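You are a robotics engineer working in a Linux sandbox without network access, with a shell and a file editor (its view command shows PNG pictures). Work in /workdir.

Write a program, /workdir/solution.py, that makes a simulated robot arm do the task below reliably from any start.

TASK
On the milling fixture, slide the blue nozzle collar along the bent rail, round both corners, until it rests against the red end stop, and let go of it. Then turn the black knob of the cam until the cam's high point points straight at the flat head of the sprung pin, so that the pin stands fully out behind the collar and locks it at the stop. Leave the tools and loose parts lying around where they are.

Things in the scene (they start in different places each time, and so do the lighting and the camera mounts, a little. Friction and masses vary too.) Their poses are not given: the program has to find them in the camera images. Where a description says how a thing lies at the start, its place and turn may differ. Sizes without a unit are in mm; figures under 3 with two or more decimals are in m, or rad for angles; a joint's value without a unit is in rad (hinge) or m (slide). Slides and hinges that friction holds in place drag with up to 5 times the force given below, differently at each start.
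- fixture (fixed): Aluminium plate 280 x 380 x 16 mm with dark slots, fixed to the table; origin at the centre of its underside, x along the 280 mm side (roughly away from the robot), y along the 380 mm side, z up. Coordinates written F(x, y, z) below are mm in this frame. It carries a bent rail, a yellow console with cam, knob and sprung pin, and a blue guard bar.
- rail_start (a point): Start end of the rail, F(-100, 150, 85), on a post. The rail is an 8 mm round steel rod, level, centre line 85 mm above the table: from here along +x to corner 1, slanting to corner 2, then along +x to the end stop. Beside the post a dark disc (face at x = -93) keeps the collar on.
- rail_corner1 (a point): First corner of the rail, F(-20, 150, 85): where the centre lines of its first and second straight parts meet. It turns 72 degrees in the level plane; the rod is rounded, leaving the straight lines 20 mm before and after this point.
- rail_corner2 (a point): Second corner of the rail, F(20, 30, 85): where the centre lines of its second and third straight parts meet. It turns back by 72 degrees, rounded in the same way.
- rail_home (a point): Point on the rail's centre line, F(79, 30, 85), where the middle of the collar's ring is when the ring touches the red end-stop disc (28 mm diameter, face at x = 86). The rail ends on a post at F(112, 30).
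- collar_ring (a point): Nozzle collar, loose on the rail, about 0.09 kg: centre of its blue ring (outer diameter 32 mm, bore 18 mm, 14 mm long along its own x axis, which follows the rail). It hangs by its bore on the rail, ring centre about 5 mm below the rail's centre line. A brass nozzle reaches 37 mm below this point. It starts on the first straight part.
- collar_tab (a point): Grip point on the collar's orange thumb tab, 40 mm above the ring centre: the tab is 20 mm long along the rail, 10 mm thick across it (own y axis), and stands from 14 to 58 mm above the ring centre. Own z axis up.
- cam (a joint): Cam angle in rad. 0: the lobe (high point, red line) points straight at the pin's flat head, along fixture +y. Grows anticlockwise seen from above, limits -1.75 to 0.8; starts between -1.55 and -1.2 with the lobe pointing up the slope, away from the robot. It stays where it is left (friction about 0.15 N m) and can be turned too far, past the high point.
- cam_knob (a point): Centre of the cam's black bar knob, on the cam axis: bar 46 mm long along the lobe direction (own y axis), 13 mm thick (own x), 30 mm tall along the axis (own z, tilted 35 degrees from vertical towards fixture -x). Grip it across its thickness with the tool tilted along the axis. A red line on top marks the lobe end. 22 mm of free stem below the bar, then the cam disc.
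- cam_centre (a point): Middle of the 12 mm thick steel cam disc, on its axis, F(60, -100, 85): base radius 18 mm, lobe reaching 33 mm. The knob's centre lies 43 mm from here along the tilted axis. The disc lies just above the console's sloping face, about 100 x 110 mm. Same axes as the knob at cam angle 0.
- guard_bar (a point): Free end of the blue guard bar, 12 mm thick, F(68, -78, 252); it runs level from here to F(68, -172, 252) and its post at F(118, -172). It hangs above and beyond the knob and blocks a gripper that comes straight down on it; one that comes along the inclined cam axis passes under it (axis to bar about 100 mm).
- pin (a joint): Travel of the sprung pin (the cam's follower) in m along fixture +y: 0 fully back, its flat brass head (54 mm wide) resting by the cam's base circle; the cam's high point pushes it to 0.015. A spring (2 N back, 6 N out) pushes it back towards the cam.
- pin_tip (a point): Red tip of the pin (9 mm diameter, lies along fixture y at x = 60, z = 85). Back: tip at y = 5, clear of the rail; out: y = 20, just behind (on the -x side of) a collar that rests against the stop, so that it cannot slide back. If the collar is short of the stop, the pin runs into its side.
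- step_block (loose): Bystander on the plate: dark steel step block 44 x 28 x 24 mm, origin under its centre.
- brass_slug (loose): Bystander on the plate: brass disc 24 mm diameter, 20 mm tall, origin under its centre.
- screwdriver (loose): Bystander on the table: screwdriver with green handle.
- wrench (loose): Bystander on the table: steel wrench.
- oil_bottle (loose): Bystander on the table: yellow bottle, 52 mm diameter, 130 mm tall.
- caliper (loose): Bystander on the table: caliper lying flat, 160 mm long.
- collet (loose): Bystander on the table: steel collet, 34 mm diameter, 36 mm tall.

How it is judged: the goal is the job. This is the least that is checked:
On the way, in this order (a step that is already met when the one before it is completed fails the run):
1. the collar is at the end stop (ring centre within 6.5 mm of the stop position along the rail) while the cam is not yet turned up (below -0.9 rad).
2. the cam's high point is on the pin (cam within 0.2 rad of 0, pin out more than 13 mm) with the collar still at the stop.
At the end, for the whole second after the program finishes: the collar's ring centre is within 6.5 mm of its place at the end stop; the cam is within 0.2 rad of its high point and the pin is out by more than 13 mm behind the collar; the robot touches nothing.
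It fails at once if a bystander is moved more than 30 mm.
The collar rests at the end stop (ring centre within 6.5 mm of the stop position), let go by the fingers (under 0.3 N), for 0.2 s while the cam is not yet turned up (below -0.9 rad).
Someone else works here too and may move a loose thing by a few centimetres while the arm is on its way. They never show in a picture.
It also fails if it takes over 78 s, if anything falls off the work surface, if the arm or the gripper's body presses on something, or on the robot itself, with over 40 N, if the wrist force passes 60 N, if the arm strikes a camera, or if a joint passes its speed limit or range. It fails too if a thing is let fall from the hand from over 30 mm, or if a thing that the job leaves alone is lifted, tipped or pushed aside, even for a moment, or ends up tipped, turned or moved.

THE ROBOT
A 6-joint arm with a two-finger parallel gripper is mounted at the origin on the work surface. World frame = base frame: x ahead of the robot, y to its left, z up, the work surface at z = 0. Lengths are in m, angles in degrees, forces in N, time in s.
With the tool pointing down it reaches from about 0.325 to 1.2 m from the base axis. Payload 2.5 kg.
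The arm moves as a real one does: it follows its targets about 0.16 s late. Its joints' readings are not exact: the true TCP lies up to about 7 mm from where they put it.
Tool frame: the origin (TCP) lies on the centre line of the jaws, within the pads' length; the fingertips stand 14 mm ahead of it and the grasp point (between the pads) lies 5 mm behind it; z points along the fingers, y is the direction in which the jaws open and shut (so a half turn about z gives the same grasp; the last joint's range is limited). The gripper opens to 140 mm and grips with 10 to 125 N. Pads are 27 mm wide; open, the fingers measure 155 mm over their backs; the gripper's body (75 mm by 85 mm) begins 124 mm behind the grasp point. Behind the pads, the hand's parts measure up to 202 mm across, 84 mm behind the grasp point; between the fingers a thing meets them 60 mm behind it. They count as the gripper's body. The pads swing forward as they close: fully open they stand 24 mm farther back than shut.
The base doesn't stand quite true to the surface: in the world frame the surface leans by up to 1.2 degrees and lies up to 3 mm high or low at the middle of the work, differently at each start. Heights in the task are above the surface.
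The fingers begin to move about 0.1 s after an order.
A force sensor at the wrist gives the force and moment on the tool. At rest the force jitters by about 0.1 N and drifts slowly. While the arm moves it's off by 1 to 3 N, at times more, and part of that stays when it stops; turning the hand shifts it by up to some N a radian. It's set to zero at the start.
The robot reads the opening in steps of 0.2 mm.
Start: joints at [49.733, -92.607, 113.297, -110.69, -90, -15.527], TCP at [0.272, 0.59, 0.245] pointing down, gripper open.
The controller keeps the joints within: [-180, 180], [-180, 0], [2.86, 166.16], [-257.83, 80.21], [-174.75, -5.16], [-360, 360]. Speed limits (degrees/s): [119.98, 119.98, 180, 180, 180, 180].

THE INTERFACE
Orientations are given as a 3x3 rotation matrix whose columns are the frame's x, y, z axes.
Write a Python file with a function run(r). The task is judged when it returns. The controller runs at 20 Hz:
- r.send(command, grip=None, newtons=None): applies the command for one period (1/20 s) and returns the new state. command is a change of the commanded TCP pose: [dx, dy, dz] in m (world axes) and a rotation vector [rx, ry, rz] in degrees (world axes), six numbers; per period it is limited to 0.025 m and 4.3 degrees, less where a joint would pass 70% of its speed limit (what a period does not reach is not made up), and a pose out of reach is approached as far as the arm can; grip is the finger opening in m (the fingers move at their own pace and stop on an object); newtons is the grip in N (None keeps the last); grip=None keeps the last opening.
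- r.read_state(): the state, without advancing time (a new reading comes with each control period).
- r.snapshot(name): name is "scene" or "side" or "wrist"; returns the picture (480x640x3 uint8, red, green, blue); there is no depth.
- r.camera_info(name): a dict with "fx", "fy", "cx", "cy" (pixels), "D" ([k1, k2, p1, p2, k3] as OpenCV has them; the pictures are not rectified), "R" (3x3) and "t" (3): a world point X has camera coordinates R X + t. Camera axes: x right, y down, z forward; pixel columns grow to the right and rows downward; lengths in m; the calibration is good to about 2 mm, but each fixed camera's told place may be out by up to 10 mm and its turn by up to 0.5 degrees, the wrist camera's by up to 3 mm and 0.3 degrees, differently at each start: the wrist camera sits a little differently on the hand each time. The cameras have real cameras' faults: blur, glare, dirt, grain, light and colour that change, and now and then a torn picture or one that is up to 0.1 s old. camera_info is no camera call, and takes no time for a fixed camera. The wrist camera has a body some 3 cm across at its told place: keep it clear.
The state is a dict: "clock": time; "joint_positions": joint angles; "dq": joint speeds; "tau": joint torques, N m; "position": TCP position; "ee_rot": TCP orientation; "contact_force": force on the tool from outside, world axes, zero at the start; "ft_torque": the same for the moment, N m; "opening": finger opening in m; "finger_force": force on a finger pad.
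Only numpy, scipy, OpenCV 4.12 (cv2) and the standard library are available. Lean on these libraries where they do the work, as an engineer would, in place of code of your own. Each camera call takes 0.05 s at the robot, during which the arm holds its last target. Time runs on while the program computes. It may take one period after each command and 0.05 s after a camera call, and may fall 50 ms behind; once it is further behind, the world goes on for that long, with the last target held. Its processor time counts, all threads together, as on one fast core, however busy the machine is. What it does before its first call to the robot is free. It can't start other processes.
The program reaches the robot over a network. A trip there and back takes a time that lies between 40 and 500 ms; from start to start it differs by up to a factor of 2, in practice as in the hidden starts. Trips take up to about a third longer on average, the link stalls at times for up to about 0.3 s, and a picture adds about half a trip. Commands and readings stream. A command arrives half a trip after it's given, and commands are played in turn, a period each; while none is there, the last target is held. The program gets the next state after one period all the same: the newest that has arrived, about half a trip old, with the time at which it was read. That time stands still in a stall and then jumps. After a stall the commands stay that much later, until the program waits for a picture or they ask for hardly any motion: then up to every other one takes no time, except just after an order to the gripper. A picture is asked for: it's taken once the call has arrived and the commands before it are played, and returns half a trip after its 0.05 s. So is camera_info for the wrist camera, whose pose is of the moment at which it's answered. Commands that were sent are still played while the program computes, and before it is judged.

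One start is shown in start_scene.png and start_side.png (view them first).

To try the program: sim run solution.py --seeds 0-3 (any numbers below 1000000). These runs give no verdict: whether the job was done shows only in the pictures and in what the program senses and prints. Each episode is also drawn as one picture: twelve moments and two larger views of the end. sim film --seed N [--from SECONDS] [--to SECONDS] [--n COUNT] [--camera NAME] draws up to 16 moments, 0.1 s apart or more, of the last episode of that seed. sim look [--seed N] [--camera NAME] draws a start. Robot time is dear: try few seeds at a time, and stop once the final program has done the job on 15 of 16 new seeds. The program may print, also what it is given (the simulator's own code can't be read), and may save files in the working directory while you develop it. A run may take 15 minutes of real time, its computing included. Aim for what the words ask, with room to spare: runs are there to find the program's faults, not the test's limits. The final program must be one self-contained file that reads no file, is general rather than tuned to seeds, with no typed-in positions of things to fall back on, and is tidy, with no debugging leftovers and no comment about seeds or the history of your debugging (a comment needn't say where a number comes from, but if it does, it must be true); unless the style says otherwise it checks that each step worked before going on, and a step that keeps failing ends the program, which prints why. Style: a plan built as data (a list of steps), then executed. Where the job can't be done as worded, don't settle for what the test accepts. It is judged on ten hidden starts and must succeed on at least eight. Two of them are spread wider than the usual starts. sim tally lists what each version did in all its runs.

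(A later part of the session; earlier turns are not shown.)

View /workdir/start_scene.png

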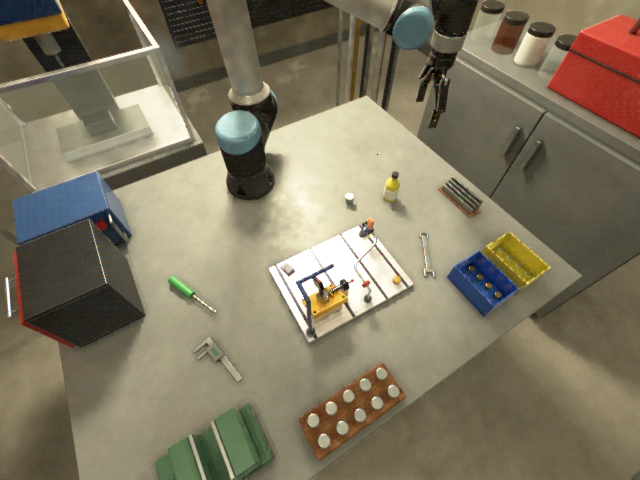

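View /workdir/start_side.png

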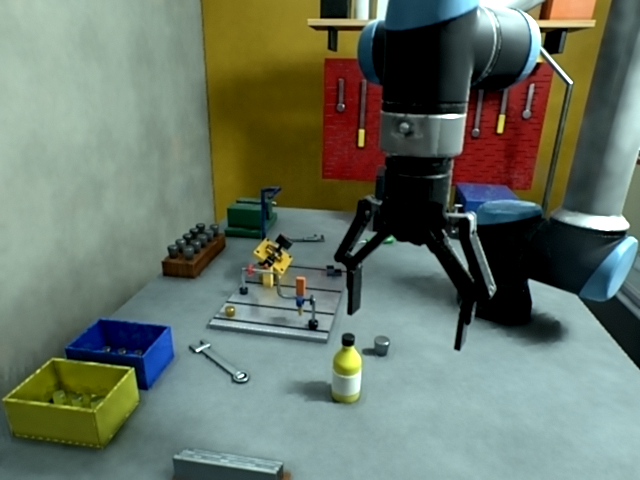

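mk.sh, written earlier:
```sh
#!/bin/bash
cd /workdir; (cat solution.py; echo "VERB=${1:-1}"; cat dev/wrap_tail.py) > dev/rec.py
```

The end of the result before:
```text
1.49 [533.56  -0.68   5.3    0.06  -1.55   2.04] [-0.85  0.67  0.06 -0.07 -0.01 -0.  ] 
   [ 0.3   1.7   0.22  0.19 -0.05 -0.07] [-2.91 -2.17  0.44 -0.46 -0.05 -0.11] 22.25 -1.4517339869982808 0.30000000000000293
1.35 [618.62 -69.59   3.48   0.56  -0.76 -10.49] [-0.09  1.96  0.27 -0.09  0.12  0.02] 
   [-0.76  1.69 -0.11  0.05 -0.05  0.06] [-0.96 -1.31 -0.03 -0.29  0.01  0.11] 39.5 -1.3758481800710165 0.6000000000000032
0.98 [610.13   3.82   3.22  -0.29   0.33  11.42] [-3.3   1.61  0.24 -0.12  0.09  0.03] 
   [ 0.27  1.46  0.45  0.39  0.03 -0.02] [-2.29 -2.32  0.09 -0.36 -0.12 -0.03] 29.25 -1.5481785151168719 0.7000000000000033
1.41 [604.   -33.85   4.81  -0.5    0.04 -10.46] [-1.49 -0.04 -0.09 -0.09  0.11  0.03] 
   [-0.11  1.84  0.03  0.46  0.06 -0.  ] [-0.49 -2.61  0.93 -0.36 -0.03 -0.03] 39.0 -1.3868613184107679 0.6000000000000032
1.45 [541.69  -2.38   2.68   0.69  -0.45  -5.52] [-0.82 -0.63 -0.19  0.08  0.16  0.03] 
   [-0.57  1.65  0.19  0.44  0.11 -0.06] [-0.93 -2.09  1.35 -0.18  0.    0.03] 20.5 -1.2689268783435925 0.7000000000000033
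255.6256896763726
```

```bash
cd /workdir; dev/mk.sh; sim run dev/rec.py --seeds 0-1
```

```text
seed 0: stopped at 42.64 s: the force at the wrist passed 60 N (42.64 s, 0.43 s of it while the program computed)
  peaks (forces smoothed over 0.04 s; joint_speed as a share of its limit): {'wrist_N': 61.5, 'joint_speed': 0.45}
  printed:
      0.0 find the fixture             F  0.0 give [0. 0. 0.] open 140.1 s-home -218.63 cam -1.571
      6.7 survey the fixture           F  2.6 give [0. 0. 0.] open 140.1 s-home -218.63 cam -1.571
      8.6 look at the collar           F  1.7 give [0. 0. 0.] open 46.1 s-home -208.63 cam -1.571
     11.0 straddle the tab             F  0.7 give [0. 0. 0.] open 46.1 s-home -208.38 cam -1.571
     12.1 grip the tab                 F  1.1 give [0. 0. 0.] open 8.3 s-home -208.38 cam -1.571
     12.8 lift the bore off the rail   F  1.4 give [0. 0. 0.] open 8.3 s-home -208.38 cam -1.571
     21.6 slide round both corners     F  2.4 give [0. 0. 0.] open 8.3 s-home -8.00 cam -1.571
     22.2 lower the collar             F  1.9 give [0. 0. 0.] open 8.3 s-home -8.00 cam -1.571
     26.7 seat the collar on the stop  F  8.1 give [0. 0. 0.] open 8.3 s-home -1.40 cam -1.571
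     28.3 let go of the collar         F  3.6 give [0. 0. 0.] open 46.1 s-home -1.40 cam -1.571
    ring centre 1.1 mm from its place at the stop
     28.3 check the collar             F  0.0 give [0. 0. 0.] open 46.1 s-home -1.15 cam -1.571
     30.0 tilt the hand                F  2.4 give [0. 0. 0.] open 46.1 s-home -1.15 cam -1.571
     31.6 look at the knob             F  1.0 give [0. 0. 0.] open 46.1 s-home -1.15 cam -1.378
     35.9 grip the knob                F 41.4 give [-0.8  0.3  0.8] open 9.0 s-home -1.15 cam -1.378
    35.9 s: could not grip the knob: the force on the hand grew too large
     38.0 look at the knob             F  0.5 give [0. 0. 0.] open 46.1 s-home -1.15 cam -1.374
     42.6 grip the knob                F 33.3 give [ 1.  -1.  -0.8] open 8.8 s-home -1.15 cam -1.374
    42.6 s: could not grip the knob: the knob is not held (opening 8.8 mm)
    /workdir/dev/data/r_1799218478713.pkl
seed 1: ran (53.08 s, 0.42 s of it while the program computed)
  peaks (forces smoothed over 0.04 s; joint_speed as a share of its limit): {'wrist_N': 52.95, 'joint_speed': 0.38}
  printed:
      0.0 find the fixture             F  0.0 give [0. 0. 0.] open 140.1 s-home -218.63 cam -1.571
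      6.7 survey the fixture           F  3.3 give [0. 0. 0.] open 140.1 s-home -218.63 cam -1.571
      8.7 look at the collar           F  2.6 give [0. 0. 0.] open 46.1 s-home -226.13 cam -1.571
     11.2 straddle the tab             F  1.4 give [0. 0. 0.] open 46.1 s-home -225.63 cam -1.571
     12.4 grip the tab                 F  1.3 give [0. 0. 0.] open 8.3 s-home -225.63 cam -1.571
     13.2 lift the bore off the rail   F  1.4 give [0. 0. 0.] open 8.3 s-home -225.63 cam -1.571
     22.4 slide round both corners     F  1.8 give [0. 0. 0.] open 8.3 s-home -8.00 cam -1.571
     23.1 lower the collar             F  1.1 give [0. 0. 0.] open 8.3 s-home -8.00 cam -1.571
     27.5 seat the collar on the stop  F  8.7 give [0. 0. 0.] open 8.3 s-home -1.95 cam -1.571
     28.8 let go of the collar         F  3.5 give [0. 0. 0.] open 46.1 s-home -1.95 cam -1.571
    ring centre 1.9 mm from its place at the stop
     28.8 check the collar             F  0.0 give [0. 0. 0.] open 46.1 s-home -1.95 cam -1.571
     30.6 tilt the hand                F  3.9 give [0. 0. 0.] open 46.1 s-home -1.95 cam -1.571
     31.9 look at the knob             F  2.6 give [0. 0. 0.] open 46.1 s-home -1.95 cam -1.537
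     36.5 grip the knob                F 42.6 give [-0.6  0.1  0.6] open 9.0 s-home -1.95 cam -1.537
    36.5 s: could not grip the knob: the force on the hand grew too large
     38.6 look at the knob             F  0.8 give [0. 0. 0.] open 46.1 s-home -1.95 cam -1.545
     43.3 grip the knob                F 31.8 give [ 0.7 -0.2 -0.7] open 9.0 s-home -1.95 cam -1.545
    43.3 s: could not grip the knob: the knob is not held (opening 9.0 mm)
     45.4 look at the knob             F  0.7 give [0. 0. 0.] open 46.1 s-home -1.95 cam -1.541
     50.0 grip the knob                F 31.7 give [ 0.7 -0.2 -0.5] open 9.0 s-home -1.95 cam -1.541
    50.0 s: could not grip the knob: the knob is not held (opening 9.0 mm)
    stopped: could not grip the knob in 3 tries: the knob is not held (opening 9.0 mm)
    /workdir/dev/data/r_1799218511752.pkl
seed 0 drawn, picture: /workdir/pics/film_9_0.png
seed 1 drawn, picture: /workdir/pics/film_9_1.png
2 run
```

```bash
cd /workdir; cat > dev/lg.py <<'E'
import pickle,sys,numpy as np
np.set_printoptions(precision=2,suppress=True,linewidth=190,floatmode='fixed')
V,L=pickle.load(open(sys.argv[1],'rb'));a,b=map(float,sys.argv[2:4]);k=int(sys.argv[4]) if len(sys.argv)>4 else 1
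for n,T,s,F,g in L[::k]:
    if a<=s['clock']<=b:
        R=s['ee_rot'];print('%.2f %-10s'%(s['clock'],n[:10]),'err',R.T@(T[:3,3]-1000*s['position']),'Ftool',R.T@F,'raw',R.T@s['contact_force'],'M',R.T@s['ft_torque'],'give',R.T@g,'op %.1f ff %.1f'%(s['opening']*1000,s['finger_force']))
E
python3 dev/lg.py dev/data/r_1799218478713.pkl 33.9 37; echo;  python3 dev/lg.py dev/data/r_1799218478713.pkl 40.7 43 2; echo; python3 dev/lg.py dev/data/r_1799218478713.pkl 24 27.4 2
```

View /workdir/pics/film_9_0.png

```text
33.92 grip the k err [0.03 0.02 0.08] Ftool [0.50 0.02 0.27] raw [ 5.57  4.71 -0.20] M [ 0.08 -1.17  0.03] give [0.00 0.00 0.00] op 46.1 ff 0.0
33.98 grip the k err [0.00 0.02 0.04] Ftool [0.45 0.10 0.11] raw [5.40 4.91 0.00] M [ 0.07 -1.15  0.04] give [0.00 0.00 0.00] op 46.1 ff 0.0
34.02 grip the k err [0.01 0.02 0.02] Ftool [0.32 0.15 0.01] raw [ 5.31  4.92 -0.13] M [ 0.09 -1.15  0.04] give [0.00 0.00 0.00] op 46.1 ff 0.0
34.07 grip the k err [0.00 0.00 0.01] Ftool [ 0.25  0.15 -0.00] raw [ 5.24  4.81 -0.03] M [ 0.07 -1.17  0.01] give [0.00 0.00 0.00] op 46.1 ff 0.0
34.12 grip the k err [0.00 0.01 0.01] Ftool [0.22 0.19 0.03] raw [ 5.45  4.85 -0.07] M [ 0.08 -1.17  0.04] give [0.00 0.00 0.00] op 46.1 ff 0.0
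34.17 grip the k err [-0.00  0.00  0.01] Ftool [ 0.04 -0.02 -0.04] raw [ 5.50  4.78 -0.22] M [ 0.08 -1.15  0.04] give [0.00 0.00 0.00] op 46.1 ff 0.0
34.23 grip the k err [-0.01  0.01  0.00] Ftool [ 0.07 -0.02 -0.03] raw [ 5.48  4.87 -0.02] M [ 0.07 -1.15  0.03] give [0.00 0.00 0.00] op 46.1 ff 0.0
34.27 grip the k err [0.00 0.01 0.00] Ftool [ 0.11 -0.05 -0.03] raw [ 5.50  4.76 -0.05] M [ 0.08 -1.15  0.03] give [0.00 0.00 0.00] op 46.1 ff 0.0
34.32 grip the k err [ 0.00  0.01 -0.00] Ftool [ 0.11 -0.07  0.01] raw [5.35 4.82 0.11] M [ 0.07 -1.18  0.03] give [0.00 0.00 0.00] op 36.0 ff 0.0
34.38 grip the k err [-0.01  0.00  0.01] Ftool [ 0.10 -0.07  0.06] raw [ 5.44  4.76 -0.02] M [ 0.06 -1.17  0.04] give [0.00 0.00 0.00] op 23.8 ff 0.0
34.42 grip the k err [-0.01  0.00  0.01] Ftool [ 0.06 -0.08  0.03] raw [ 5.34  4.84 -0.14] M [ 0.09 -1.16  0.03] give [0.00 0.00 0.00] op 23.1 ff 0.0
34.48 grip the k err [-0.00  0.00  0.00] Ftool [ 0.04 -0.08  0.03] raw [ 5.42  4.76 -0.05] M [ 0.09 -1.17  0.03] give [0.00 0.00 0.00] op 23.0 ff 0.0
34.52 grip the k err [-0.00  0.00  0.00] Ftool [ 0.07 -0.07 -0.01] raw [ 5.47  4.83 -0.04] M [ 0.07 -1.16  0.03] give [0.00 0.00 0.00] op 23.0 ff 0.0
34.57 grip the k err [-0.00  0.00  0.00] Ftool [ 0.07 -0.05 -0.03] raw [ 5.45  4.87 -0.13] M [ 0.08 -1.16  0.02] give [0.00 0.00 0.00] op 23.0 ff 0.0
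34.62 grip the k err [-0.00  0.03 -0.00] Ftool [-0.13 -0.95 -3.04] raw [  4.54   1.22 -12.16] M [ 1.52 -1.60  0.36] give [0.00 0.00 0.00] op 12.2 ff 20.2
34.67 grip the k err [-0.02  0.09  0.03] Ftool [-0.35 -1.37 -4.84] raw [ 4.51  3.10 -7.25] M [ 0.75 -1.62  0.36] give [-0.00 -0.00 -0.00] op 12.2 ff 19.7
34.73 grip the k err [-0.03  0.07  0.02] Ftool [-0.56 -1.77 -6.37] raw [ 4.65  3.23 -6.16] M [ 0.72 -1.52  0.35] give [-0.00 -0.01 -0.04] op 12.2 ff 19.6
34.77 grip the k err [-0.02  0.07 -0.05] Ftool [-0.71 -2.17 -7.82] raw [ 4.84  3.27 -5.97] M [ 0.72 -1.50  0.34] give [-0.01 -0.03 -0.10] op 12.2 ff 19.6
34.83 grip the k err [-0.03  0.04 -0.13] Ftool [-0.64 -1.62 -6.10] raw [ 4.82  3.41 -5.24] M [ 0.64 -1.43  0.35] give [-0.02 -0.05 -0.18] op 12.2 ff 19.5
34.88 grip the k err [-0.02  0.03 -0.17] Ftool [-0.45 -1.51 -5.17] raw [ 5.30  3.54 -3.56] M [ 0.54 -1.29  0.34] give [-0.02 -0.07 -0.24] op 12.2 ff 19.3
34.92 grip the k err [-0.02  0.02 -0.18] Ftool [-0.13 -1.28 -3.71] raw [ 5.93  4.15 -0.32] M [ 0.37 -1.06  0.35] give [-0.03 -0.08 -0.28] op 12.2 ff 19.0
34.97 grip the k err [-0.00  0.02 -0.17] Ftool [ 0.26 -0.94 -1.62] raw [6.37 4.64 2.41] M [ 0.21 -0.84  0.34] give [-0.03 -0.08 -0.30] op 12.2 ff 18.7
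35.02 grip the k err [ 0.01  0.02 -0.14] Ftool [ 0.77 -0.54  1.01] raw [6.86 5.02 5.28] M [ 0.04 -0.63  0.33] give [-0.03 -0.08 -0.30] op 12.2 ff 18.4
35.07 grip the k err [ 0.01  0.02 -0.12] Ftool [ 1.28 -0.09  3.71] raw [7.35 5.31 7.25] M [-0.09 -0.45  0.33] give [-0.03 -0.08 -0.30] op 12.2 ff 18.2
35.12 grip the k err [ 0.03  0.02 -0.10] Ftool [1.73 0.25 5.92] raw [7.72 5.52 8.52] M [-0.15 -0.37  0.33] give [-0.02 -0.08 -0.28] op 12.2 ff 18.1
35.17 grip the k err [ 0.05  0.02 -0.04] Ftool [2.04 0.48 7.57] raw [7.64 5.56 9.01] M [-0.19 -0.31  0.33] give [-0.01 -0.08 -0.23] op 12.2 ff 18.1
35.23 grip the k err [0.06 0.03 0.04] Ftool [2.27 0.64 8.48] raw [7.78 5.64 8.90] M [-0.20 -0.33  0.33] give [ 0.02 -0.08 -0.15] op 12.2 ff 18.1
35.27 grip the k err [0.08 0.04 0.13] Ftool [2.31 0.70 8.59] raw [7.50 5.57 7.71] M [-0.14 -0.41  0.32] give [ 0.04 -0.07 -0.05] op 12.2 ff 18.1
35.32 grip the k err [0.07 0.05 0.11] Ftool [2.11 0.61 7.80] raw [6.91 5.16 5.36] M [-0.01 -0.60  0.33] give [ 0.04 -0.07 -0.05] op 12.2 ff 18.4
35.37 grip the k err [-0.03  0.00  0.33] Ftool [ 0.58 -0.24  0.37] raw [  1.54   2.17 -20.73] M [ 1.11 -2.82  0.49] give [ 0.07 -0.06  0.04] op 9.0 ff 104.9
35.42 grip the k err [-0.02  0.02  0.33] Ftool [-1.04 -1.00 -6.90] raw [  1.27   2.58 -20.17] M [ 1.01 -2.72  0.47] give [ 0.07 -0.06  0.04] op 9.0 ff 104.9
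35.48 grip the k err [-0.06 -0.00  0.24] Ftool [ -2.79  -1.83 -14.51] raw [  0.49   2.26 -22.74] M [ 1.12 -2.99  0.46] give [ 0.06 -0.07 -0.03] op 9.0 ff 104.9
35.52 grip the k err [-0.10 -0.03  0.02] Ftool [ -4.45  -2.58 -21.94] raw [  0.26   2.17 -24.34] M [ 1.20 -3.13  0.46] give [ 0.02 -0.10 -0.23] op 9.0 ff 105.2
35.57 grip the k err [-0.18 -0.08 -0.31] Ftool [ -4.79  -2.56 -22.85] raw [  0.21   2.22 -24.36] M [ 1.17 -3.16  0.45] give [-0.05 -0.14 -0.57] op 9.0 ff 105.2
35.62 grip the k err [-0.23 -0.11 -0.62] Ftool [ -4.86  -2.53 -22.87] raw [  0.98   2.72 -20.27] M [ 0.97 -2.84  0.44] give [-0.12 -0.18 -0.92] op 9.0 ff 104.9
35.67 grip the k err [-0.23 -0.18 -0.86] Ftool [ -4.10  -2.00 -19.35] raw [ 3.56  4.40 -8.66] M [ 0.35 -1.95  0.43] give [-0.20 -0.21 -1.27] op 9.0 ff 103.6
35.72 grip the k err [-0.24 -0.19 -1.04] Ftool [ -2.69  -1.10 -12.56] raw [5.88 5.76 2.84] M [-0.25 -1.01  0.43] give [-0.26 -0.24 -1.55] op 9.0 ff 102.1
35.77 grip the k err [-0.18 -0.16 -1.06] Ftool [-0.35  0.30 -1.73] raw [ 9.59  7.83 18.95] M [-0.95  0.34  0.42] give [-0.30 -0.26 -1.72] op 9.0 ff 100.2
35.82 grip the k err [-0.10 -0.12 -0.92] Ftool [ 2.70  2.00 12.03] raw [13.15  9.51 34.78] M [-1.62  1.73  0.42] give [-0.30 -0.26 -1.72] op 9.0 ff 98.4
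35.88 grip the k err [ 0.03 -0.05 -0.61] Ftool [ 6.00  3.73 26.66] raw [16.77 11.31 49.86] M [-2.24  3.09  0.39] give [-0.26 -0.23 -1.56] op 9.0 ff 96.8
35.92 grip the k err [ 0.17  0.01 -0.14] Ftool [ 9.19  5.29 39.97] raw [18.61 11.95 56.08] M [-2.50  3.72  0.37] give [-0.17 -0.18 -1.14] op 9.0 ff 96.7
35.98 grip the k err [ 0.18  0.01 -0.13] Ftool [11.57  6.37 49.50] raw [19.11 12.18 57.06] M [-2.53  3.87  0.40] give [-0.17 -0.18 -1.14] op 9.0 ff 96.7
36.02 grip the k err [ 0.15  0.01 -0.19] Ftool [12.69  6.80 53.31] raw [17.66 11.23 49.99] M [-2.14  3.35  0.39] give [-0.17 -0.18 -1.14] op 9.0 ff 97.3
36.07 grip the k err [ 0.09  0.02 -0.27] Ftool [12.50  6.39 51.21] raw [16.02  9.69 41.45] M [-1.65  2.65  0.42] give [-0.17 -0.18 -1.14] op 9.0 ff 98.5
36.12 grip the k err [ 0.12  0.02 -0.22] Ftool [ 9.12  4.76 37.19] raw [ 5.14  5.46 -0.02] M [-0.01 -1.21  0.04] give [-0.17 -0.18 -1.15] op 20.9 ff 0.0
36.17 grip the k err [ 0.07  0.02 -0.09] Ftool [ 5.72  2.92 22.87] raw [ 5.52  4.85 -0.22] M [ 0.08 -1.15  0.05] give [-0.17 -0.18 -1.15] op 33.5 ff 0.0
36.23 grip the k err [ 0.05  0.02 -0.04] Ftool [ 2.73  1.31 10.34] raw [ 5.64  4.78 -0.10] M [ 0.08 -1.17  0.03] give [-0.17 -0.18 -1.15] op 44.7 ff 0.0
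36.27 grip the k err [ 0.03  0.02 -0.02] Ftool [ 0.12  0.10 -0.06] raw [ 5.55  4.81 -0.14] M [ 0.09 -1.15  0.02] give [-0.17 -0.18 -1.15] op 45.9 ff 0.0
36.33 grip the k err [ 0.01  0.01 -0.73] Ftool [ 0.21 -0.07 -0.06] raw [ 5.53  4.78 -0.02] M [ 0.07 -1.16  0.04] give [-0.17 -0.18 -1.15] op 46.1 ff 0.0
36.37 grip the k err [ 0.02  0.01 -2.77] Ftool [ 0.23 -0.08  0.02] raw [5.58 4.79 0.11] M [ 0.10 -1.15  0.02] give [-0.17 -0.18 -1.15] op 46.1 ff 0.0
36.42 grip the k err [ 0.05 -0.04 -5.85] Ftool [ 0.14 -0.14  0.11] raw [5.28 4.55 0.25] M [ 0.07 -1.16  0.05] give [-0.17 -0.18 -1.15] op 46.1 ff 0.0
36.47 grip the k err [ 0.10 -0.00 -9.48] Ftool [ 0.12 -0.18  0.29] raw [5.48 4.64 0.58] M [ 0.08 -1.13  0.04] give [-0.17 -0.18 -1.15] op 46.1 ff 0.0
36.52 grip the k err [  0.13   0.02 -13.18] Ftool [ 0.19 -0.18  0.65] raw [5.80 4.79 1.43] M [ 0.07 -1.17  0.00] give [-0.17 -0.18 -1.15] op 46.1 ff 0.0
36.57 grip the k err [  0.16   0.05 -16.61] Ftool [ 0.18 -0.28  0.77] raw [5.57 4.40 0.60] M [ 0.09 -1.17  0.02] give [-0.17 -0.18 -1.15] op 46.1 ff 0.0
36.62 grip the k err [  0.17   0.05 -19.60] Ftool [ 0.15 -0.40  0.83] raw [5.13 4.08 0.48] M [ 0.09 -1.18  0.05] give [-0.17 -0.18 -1.15] op 46.1 ff 0.0
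36.67 grip the k err [  0.15   0.04 -22.02] Ftool [ 0.06 -0.35  0.97] raw [5.13 4.82 1.15] M [ 0.07 -1.17  0.02] give [-0.17 -0.18 -1.15] op 46.1 ff 0.0
36.73 grip the k err [  0.12   0.01 -22.96] Ftool [-0.13 -0.35  0.91] raw [5.06 4.81 1.17] M [ 0.06 -1.18  0.03] give [-0.17 -0.18 -1.15] op 46.1 ff 0.0
36.77 grip the k err [  0.09  -0.00 -25.03] Ftool [-0.17 -0.32  0.75] raw [ 5.41  4.49 -0.02] M [ 0.07 -1.16  0.01] give [-0.17 -0.18 -1.15] op 46.1 ff 0.0
36.83 grip the k err [  0.04  -0.03 -24.53] Ftool [-0.02 -0.14  0.71] raw [5.71 4.81 0.29] M [ 0.08 -1.15  0.03] give [-0.17 -0.18 -1.15] op 46.1 ff 0.0
36.88 grip the k err [ -0.01  -0.06 -24.38] Ftool [-0.09 -0.05  0.44] raw [4.85 5.17 0.10] M [ 0.06 -1.17  0.01] give [-0.17 -0.18 -1.15] op 46.1 ff 0.0
36.92 grip the k err [ -0.04  -0.08 -23.61] Ftool [-0.00 -0.29  0.36] raw [5.40 3.85 0.83] M [ 0.07 -1.18  0.03] give [-0.17 -0.18 -1.15] op 46.1 ff 0.0
36.98 grip the k err [ -0.08  -0.09 -22.20] Ftool [ 0.12 -0.30  0.42] raw [5.89 4.46 0.23] M [ 0.08 -1.17  0.02] give [-0.17 -0.18 -1.15] op 46.1 ff 0.0

40.77 grip the k err [-0.01  0.00  0.00] Ftool [-0.04 -0.04 -0.05] raw [ 5.43  4.58 -0.03] M [ 0.11 -1.18  0.04] give [0.00 0.00 0.00] op 36.0 ff 0.0
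40.88 grip the k err [-0.00  0.00  0.00] Ftool [-0.01 -0.07 -0.05] raw [ 5.38  4.51 -0.08] M [ 0.11 -1.17  0.03] give [0.00 0.00 0.00] op 23.0 ff 0.0
40.98 grip the k err [ 0.00  0.01 -0.00] Ftool [-0.06 -0.11 -0.01] raw [5.23 4.54 0.13] M [ 0.10 -1.18  0.03] give [0.00 0.00 0.00] op 23.0 ff 0.0
41.08 grip the k err [ 0.00 -0.00  0.00] Ftool [-0.27  1.62 -0.57] raw [ 4.55 11.49 -2.17] M [-2.82 -1.19  0.09] give [0.00 0.00 0.00] op 13.1 ff 5.1
41.17 grip the k err [-0.05 -0.31  0.08] Ftool [-1.13  3.26 -3.12] raw [ 3.67  7.89 -4.74] M [-0.73 -1.86  0.38] give [-0.00  0.00 -0.00] op 12.4 ff 19.7
41.27 grip the k err [-0.06 -0.26  0.03] Ftool [-1.76  3.23 -4.81] raw [ 3.71  7.87 -4.46] M [-0.71 -1.82  0.37] give [-0.02  0.06 -0.06] op 12.4 ff 19.6
41.38 grip the k err [-0.08 -0.25 -0.04] Ftool [-1.58  3.28 -4.04] raw [ 4.05  8.02 -2.99] M [-0.76 -1.71  0.38] give [-0.05  0.12 -0.14] op 12.4 ff 19.5
41.48 grip the k err [-0.07 -0.24 -0.06] Ftool [-1.16  3.38 -2.21] raw [ 4.72  8.20 -0.15] M [-0.89 -1.50  0.36] give [-0.07  0.16 -0.19] op 12.4 ff 19.2
41.58 grip the k err [-0.06 -0.23 -0.04] Ftool [-0.47  3.55  0.70] raw [5.60 8.23 3.13] M [-0.91 -1.15  0.37] give [-0.08  0.19 -0.21] op 12.4 ff 18.9
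41.68 grip the k err [-0.04 -0.21 -0.01] Ftool [0.19 3.50 3.23] raw [5.91 7.95 4.53] M [-0.87 -0.97  0.38] give [-0.08  0.22 -0.19] op 12.4 ff 18.7
41.78 grip the k err [-0.04 -0.21  0.01] Ftool [-0.33  2.75 -3.31] raw [  2.57   5.48 -26.44] M [-0.11 -1.98  0.69] give [-0.08  0.24 -0.17] op 9.4 ff 77.7
41.88 grip the k err [-0.15 -0.23  0.08] Ftool [ -2.44   1.63 -13.67] raw [  1.94   5.87 -15.37] M [-0.02 -2.50  0.68] give [-0.10  0.28 -0.29] op 8.8 ff 104.3
41.98 grip the k err [-0.22 -0.19 -0.35] Ftool [ -3.42   1.22 -15.14] raw [  2.48   5.96 -12.70] M [-0.06 -2.29  0.67] give [-0.18  0.32 -0.75] op 8.8 ff 104.0
42.08 grip the k err [-0.23 -0.15 -0.59] Ftool [-1.82  1.71 -8.01] raw [5.94 7.15 2.42] M [-0.57 -1.02  0.65] give [-0.27  0.36 -1.14] op 8.8 ff 102.1
42.18 grip the k err [-0.13 -0.11 -0.50] Ftool [1.83 3.01 7.79] raw [10.81  8.88 22.79] M [-1.25  0.80  0.65] give [-0.29  0.37 -1.23] op 8.8 ff 99.8
42.27 grip the k err [ 0.02 -0.02 -0.07] Ftool [ 5.96  4.39 24.81] raw [13.65  9.82 34.20] M [-1.58  1.86  0.62] give [-0.21  0.46 -0.89] op 8.8 ff 98.5
42.38 grip the k err [0.23 0.10 0.76] Ftool [ 7.86  4.82 32.00] raw [13.04  9.04 29.98] M [-1.26  1.62  0.64] give [-0.00  0.61 -0.03] op 8.8 ff 98.8
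42.48 grip the k err [0.29 0.23 1.44] Ftool [ 5.49  3.11 20.32] raw [ 6.16  4.81 -1.92] M [ 0.46 -0.95  0.67] give [0.24 0.75 0.94] op 8.8 ff 102.5
42.58 grip the k err [0.18 0.17 1.41] Ftool [ -2.01  -1.12 -13.32] raw [ -3.94  -0.15 -45.10] M [ 2.34 -4.67  0.70] give [0.34 0.81 1.30] op 8.8 ff 107.3

24.05 seat the c err [ 0.67  0.01 -0.11] Ftool [-0.12  0.06  1.69] raw [6.12 4.70 1.63] M [-0.22  0.19  0.07] give [0.00 0.00 0.00] op 8.3 ff 39.9
24.15 seat the c err [ 0.67  0.02 -0.11] Ftool [-0.14  0.07  1.79] raw [6.25 4.78 1.32] M [-0.20  0.20  0.06] give [0.00 0.00 0.00] op 8.3 ff 39.9
24.25 seat the c err [ 0.67  0.02 -0.11] Ftool [0.07 0.06 1.69] raw [6.56 4.73 1.30] M [-0.20  0.22  0.07] give [0.00 0.00 0.00] op 8.3 ff 39.9
24.35 seat the c err [ 0.67  0.02 -0.11] Ftool [0.21 0.14 1.64] raw [6.52 4.98 1.26] M [-0.21  0.23  0.06] give [0.00 0.00 0.00] op 8.3 ff 39.9
24.44 seat the c err [ 0.70  0.02 -0.12] Ftool [0.15 0.30 1.58] raw [6.28 5.20 1.13] M [-0.22  0.20  0.07] give [0.00 0.00 0.00] op 8.3 ff 39.9
24.55 seat the c err [ 0.67  0.01 -0.11] Ftool [0.03 0.30 1.53] raw [6.32 4.89 1.29] M [-0.23  0.20  0.08] give [0.00 0.00 0.00] op 8.3 ff 39.9
24.64 seat the c err [ 0.69  0.02 -0.11] Ftool [-0.03  0.08  1.44] raw [6.13 4.67 1.20] M [-0.22  0.21  0.06] give [0.00 0.00 0.00] op 8.3 ff 39.9
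24.74 seat the c err [ 0.69  0.01 -0.11] Ftool [-0.26  0.01  1.36] raw [5.76 5.00 1.11] M [-0.21  0.18  0.07] give [0.00 0.00 0.00] op 8.3 ff 39.9
24.84 seat the c err [ 0.69  0.02 -0.11] Ftool [-0.37 -0.05  1.41] raw [6.17 4.61 1.16] M [-0.23  0.20  0.07] give [0.00 0.00 0.00] op 8.3 ff 39.9
24.94 seat the c err [ 0.83  0.03 -0.19] Ftool [-1.15 -0.12  1.28] raw [3.99 4.68 0.82] M [-0.21 -0.52  0.07] give [0.00 0.00 0.00] op 8.3 ff 39.9
25.05 seat the c err [ 0.99  0.04 -0.30] Ftool [-2.81  0.08  0.88] raw [2.27 4.90 0.20] M [-0.24 -1.22  0.06] give [0.00 0.00 0.00] op 8.3 ff 40.0
25.14 seat the c err [ 1.03  0.05 -0.40] Ftool [-4.44  0.17  0.39] raw [ 0.59  5.01 -0.37] M [-0.24 -1.81  0.07] give [0.00 0.00 0.00] op 8.3 ff 40.0
25.25 seat the c err [ 0.93  0.07 -0.51] Ftool [-6.11  0.19 -0.17] raw [-0.89  5.12 -0.88] M [-0.28 -2.41  0.07] give [0.00 0.00 0.00] op 8.3 ff 40.1
25.35 seat the c err [ 0.90  0.08 -0.55] Ftool [-7.34  0.23 -0.65] raw [-1.65  5.00 -1.07] M [-0.27 -2.57  0.06] give [0.00 0.00 0.00] op 8.3 ff 40.1
25.45 seat the c err [ 0.88  0.08 -0.56] Ftool [-7.80  0.20 -0.80] raw [-1.62  4.93 -1.16] M [-0.28 -2.64  0.06] give [0.00 0.00 0.00] op 8.3 ff 40.1
25.54 seat the c err [ 0.88  0.07 -0.57] Ftool [-7.93  0.16 -0.85] raw [-1.70  4.93 -1.25] M [-0.28 -2.65  0.08] give [0.00 0.00 0.00] op 8.3 ff 40.1
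25.64 seat the c err [ 0.88  0.08 -0.56] Ftool [-7.99  0.16 -0.88] raw [-1.75  4.84 -1.11] M [-0.28 -2.64  0.07] give [0.00 0.00 0.00] op 8.3 ff 40.1
25.75 seat the c err [ 0.89  0.07 -0.57] Ftool [-7.99  0.22 -0.92] raw [-1.67  5.02 -1.24] M [-0.28 -2.64  0.07] give [0.00 0.00 0.00] op 8.3 ff 40.1
25.84 seat the c err [ 0.84  0.08 -0.57] Ftool [-8.02  0.23 -0.95] raw [-1.77  4.94 -1.25] M [-0.27 -2.66  0.09] give [0.00 0.00 0.00] op 8.3 ff 40.1
25.95 seat the c err [ 0.74  0.08 -0.57] Ftool [-7.99  0.17 -0.91] raw [-1.53  4.89 -1.11] M [-0.29 -2.60  0.07] give [0.00 0.00 0.00] op 8.3 ff 40.1
26.04 seat the c err [ 0.68  0.07 -0.57] Ftool [-7.64  0.21 -0.68] raw [-0.89  5.07 -0.66] M [-0.30 -2.34  0.09] give [0.00 0.00 0.00] op 8.3 ff 40.1
26.14 seat the c err [ 0.62  0.06 -0.55] Ftool [-6.91  0.31 -0.04] raw [0.10 5.07 0.32] M [-0.30 -2.04  0.07] give [0.00 0.00 0.00] op 8.3 ff 40.1
26.24 seat the c err [ 0.57  0.05 -0.55] Ftool [-6.04  0.38  0.77] raw [0.85 5.18 1.00] M [-0.32 -1.70  0.08] give [0.00 0.00 0.00] op 8.3 ff 40.0
26.34 seat the c err [ 0.51  0.04 -0.54] Ftool [-5.12  0.45  1.67] raw [1.86 5.31 2.01] M [-0.35 -1.34  0.06] give [0.00 0.00 0.00] op 8.3 ff 39.9
26.44 seat the c err [ 0.46  0.03 -0.53] Ftool [-4.24  0.47  2.28] raw [2.54 5.20 2.14] M [-0.33 -1.11  0.07] give [0.00 0.00 0.00] op 8.3 ff 39.8
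26.55 seat the c err [ 0.40  0.04 -0.49] Ftool [-3.66  0.43  2.36] raw [3.01 5.17 2.15] M [-0.28 -0.93  0.08] give [0.00 0.00 0.00] op 8.3 ff 39.8
26.65 seat the c err [ 0.33  0.05 -0.43] Ftool [-3.25  0.38  2.28] raw [3.41 5.09 1.98] M [-0.26 -0.77  0.07] give [0.00 0.00 0.00] op 8.3 ff 39.8
26.75 let go of  err [ 0.32  0.04 -0.39] Ftool [-2.83  0.33  2.19] raw [3.84 5.12 1.85] M [-0.25 -0.61  0.06] give [0.00 0.00 0.00] op 8.3 ff 39.8
26.85 let go of  err [ 0.34  0.04 -0.34] Ftool [-2.49  0.32  2.10] raw [3.79 5.02 1.68] M [-0.21 -0.54  0.07] give [0.00 0.00 0.00] op 9.4 ff 20.3
26.92 let go of  err [ 0.08  0.02 -0.11] Ftool [-1.33  0.23  1.23] raw [6.07 4.95 0.14] M [-0.21  0.21  0.06] give [0.00 0.00 0.00] op 24.5 ff 0.0
26.92 let go of  err [ 0.08  0.02 -0.11] Ftool [-1.33  0.23  1.23] raw [6.07 4.95 0.14] M [-0.21  0.21  0.06] give [0.00 0.00 0.00] op 24.5 ff 0.0
27.14 let go of  err [-0.00  0.01  0.00] Ftool [-0.82  0.19  0.85] raw [6.03 5.02 0.29] M [-0.23  0.22  0.08] give [0.00 0.00 0.00] op 46.1 ff 0.0
27.25 let go of  err [ 0.00  0.01 -4.35] Ftool [-0.23  0.24  0.51] raw [6.14 4.98 0.29] M [-0.20  0.21  0.08] give [0.00 0.00 0.00] op 46.1 ff 0.0
27.34 let go of  err [  0.00   0.01 -15.03] Ftool [-0.20  0.20  0.49] raw [6.09 4.89 0.07] M [-0.22  0.20  0.05] give [0.00 0.00 0.00] op 46.1 ff 0.0
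```

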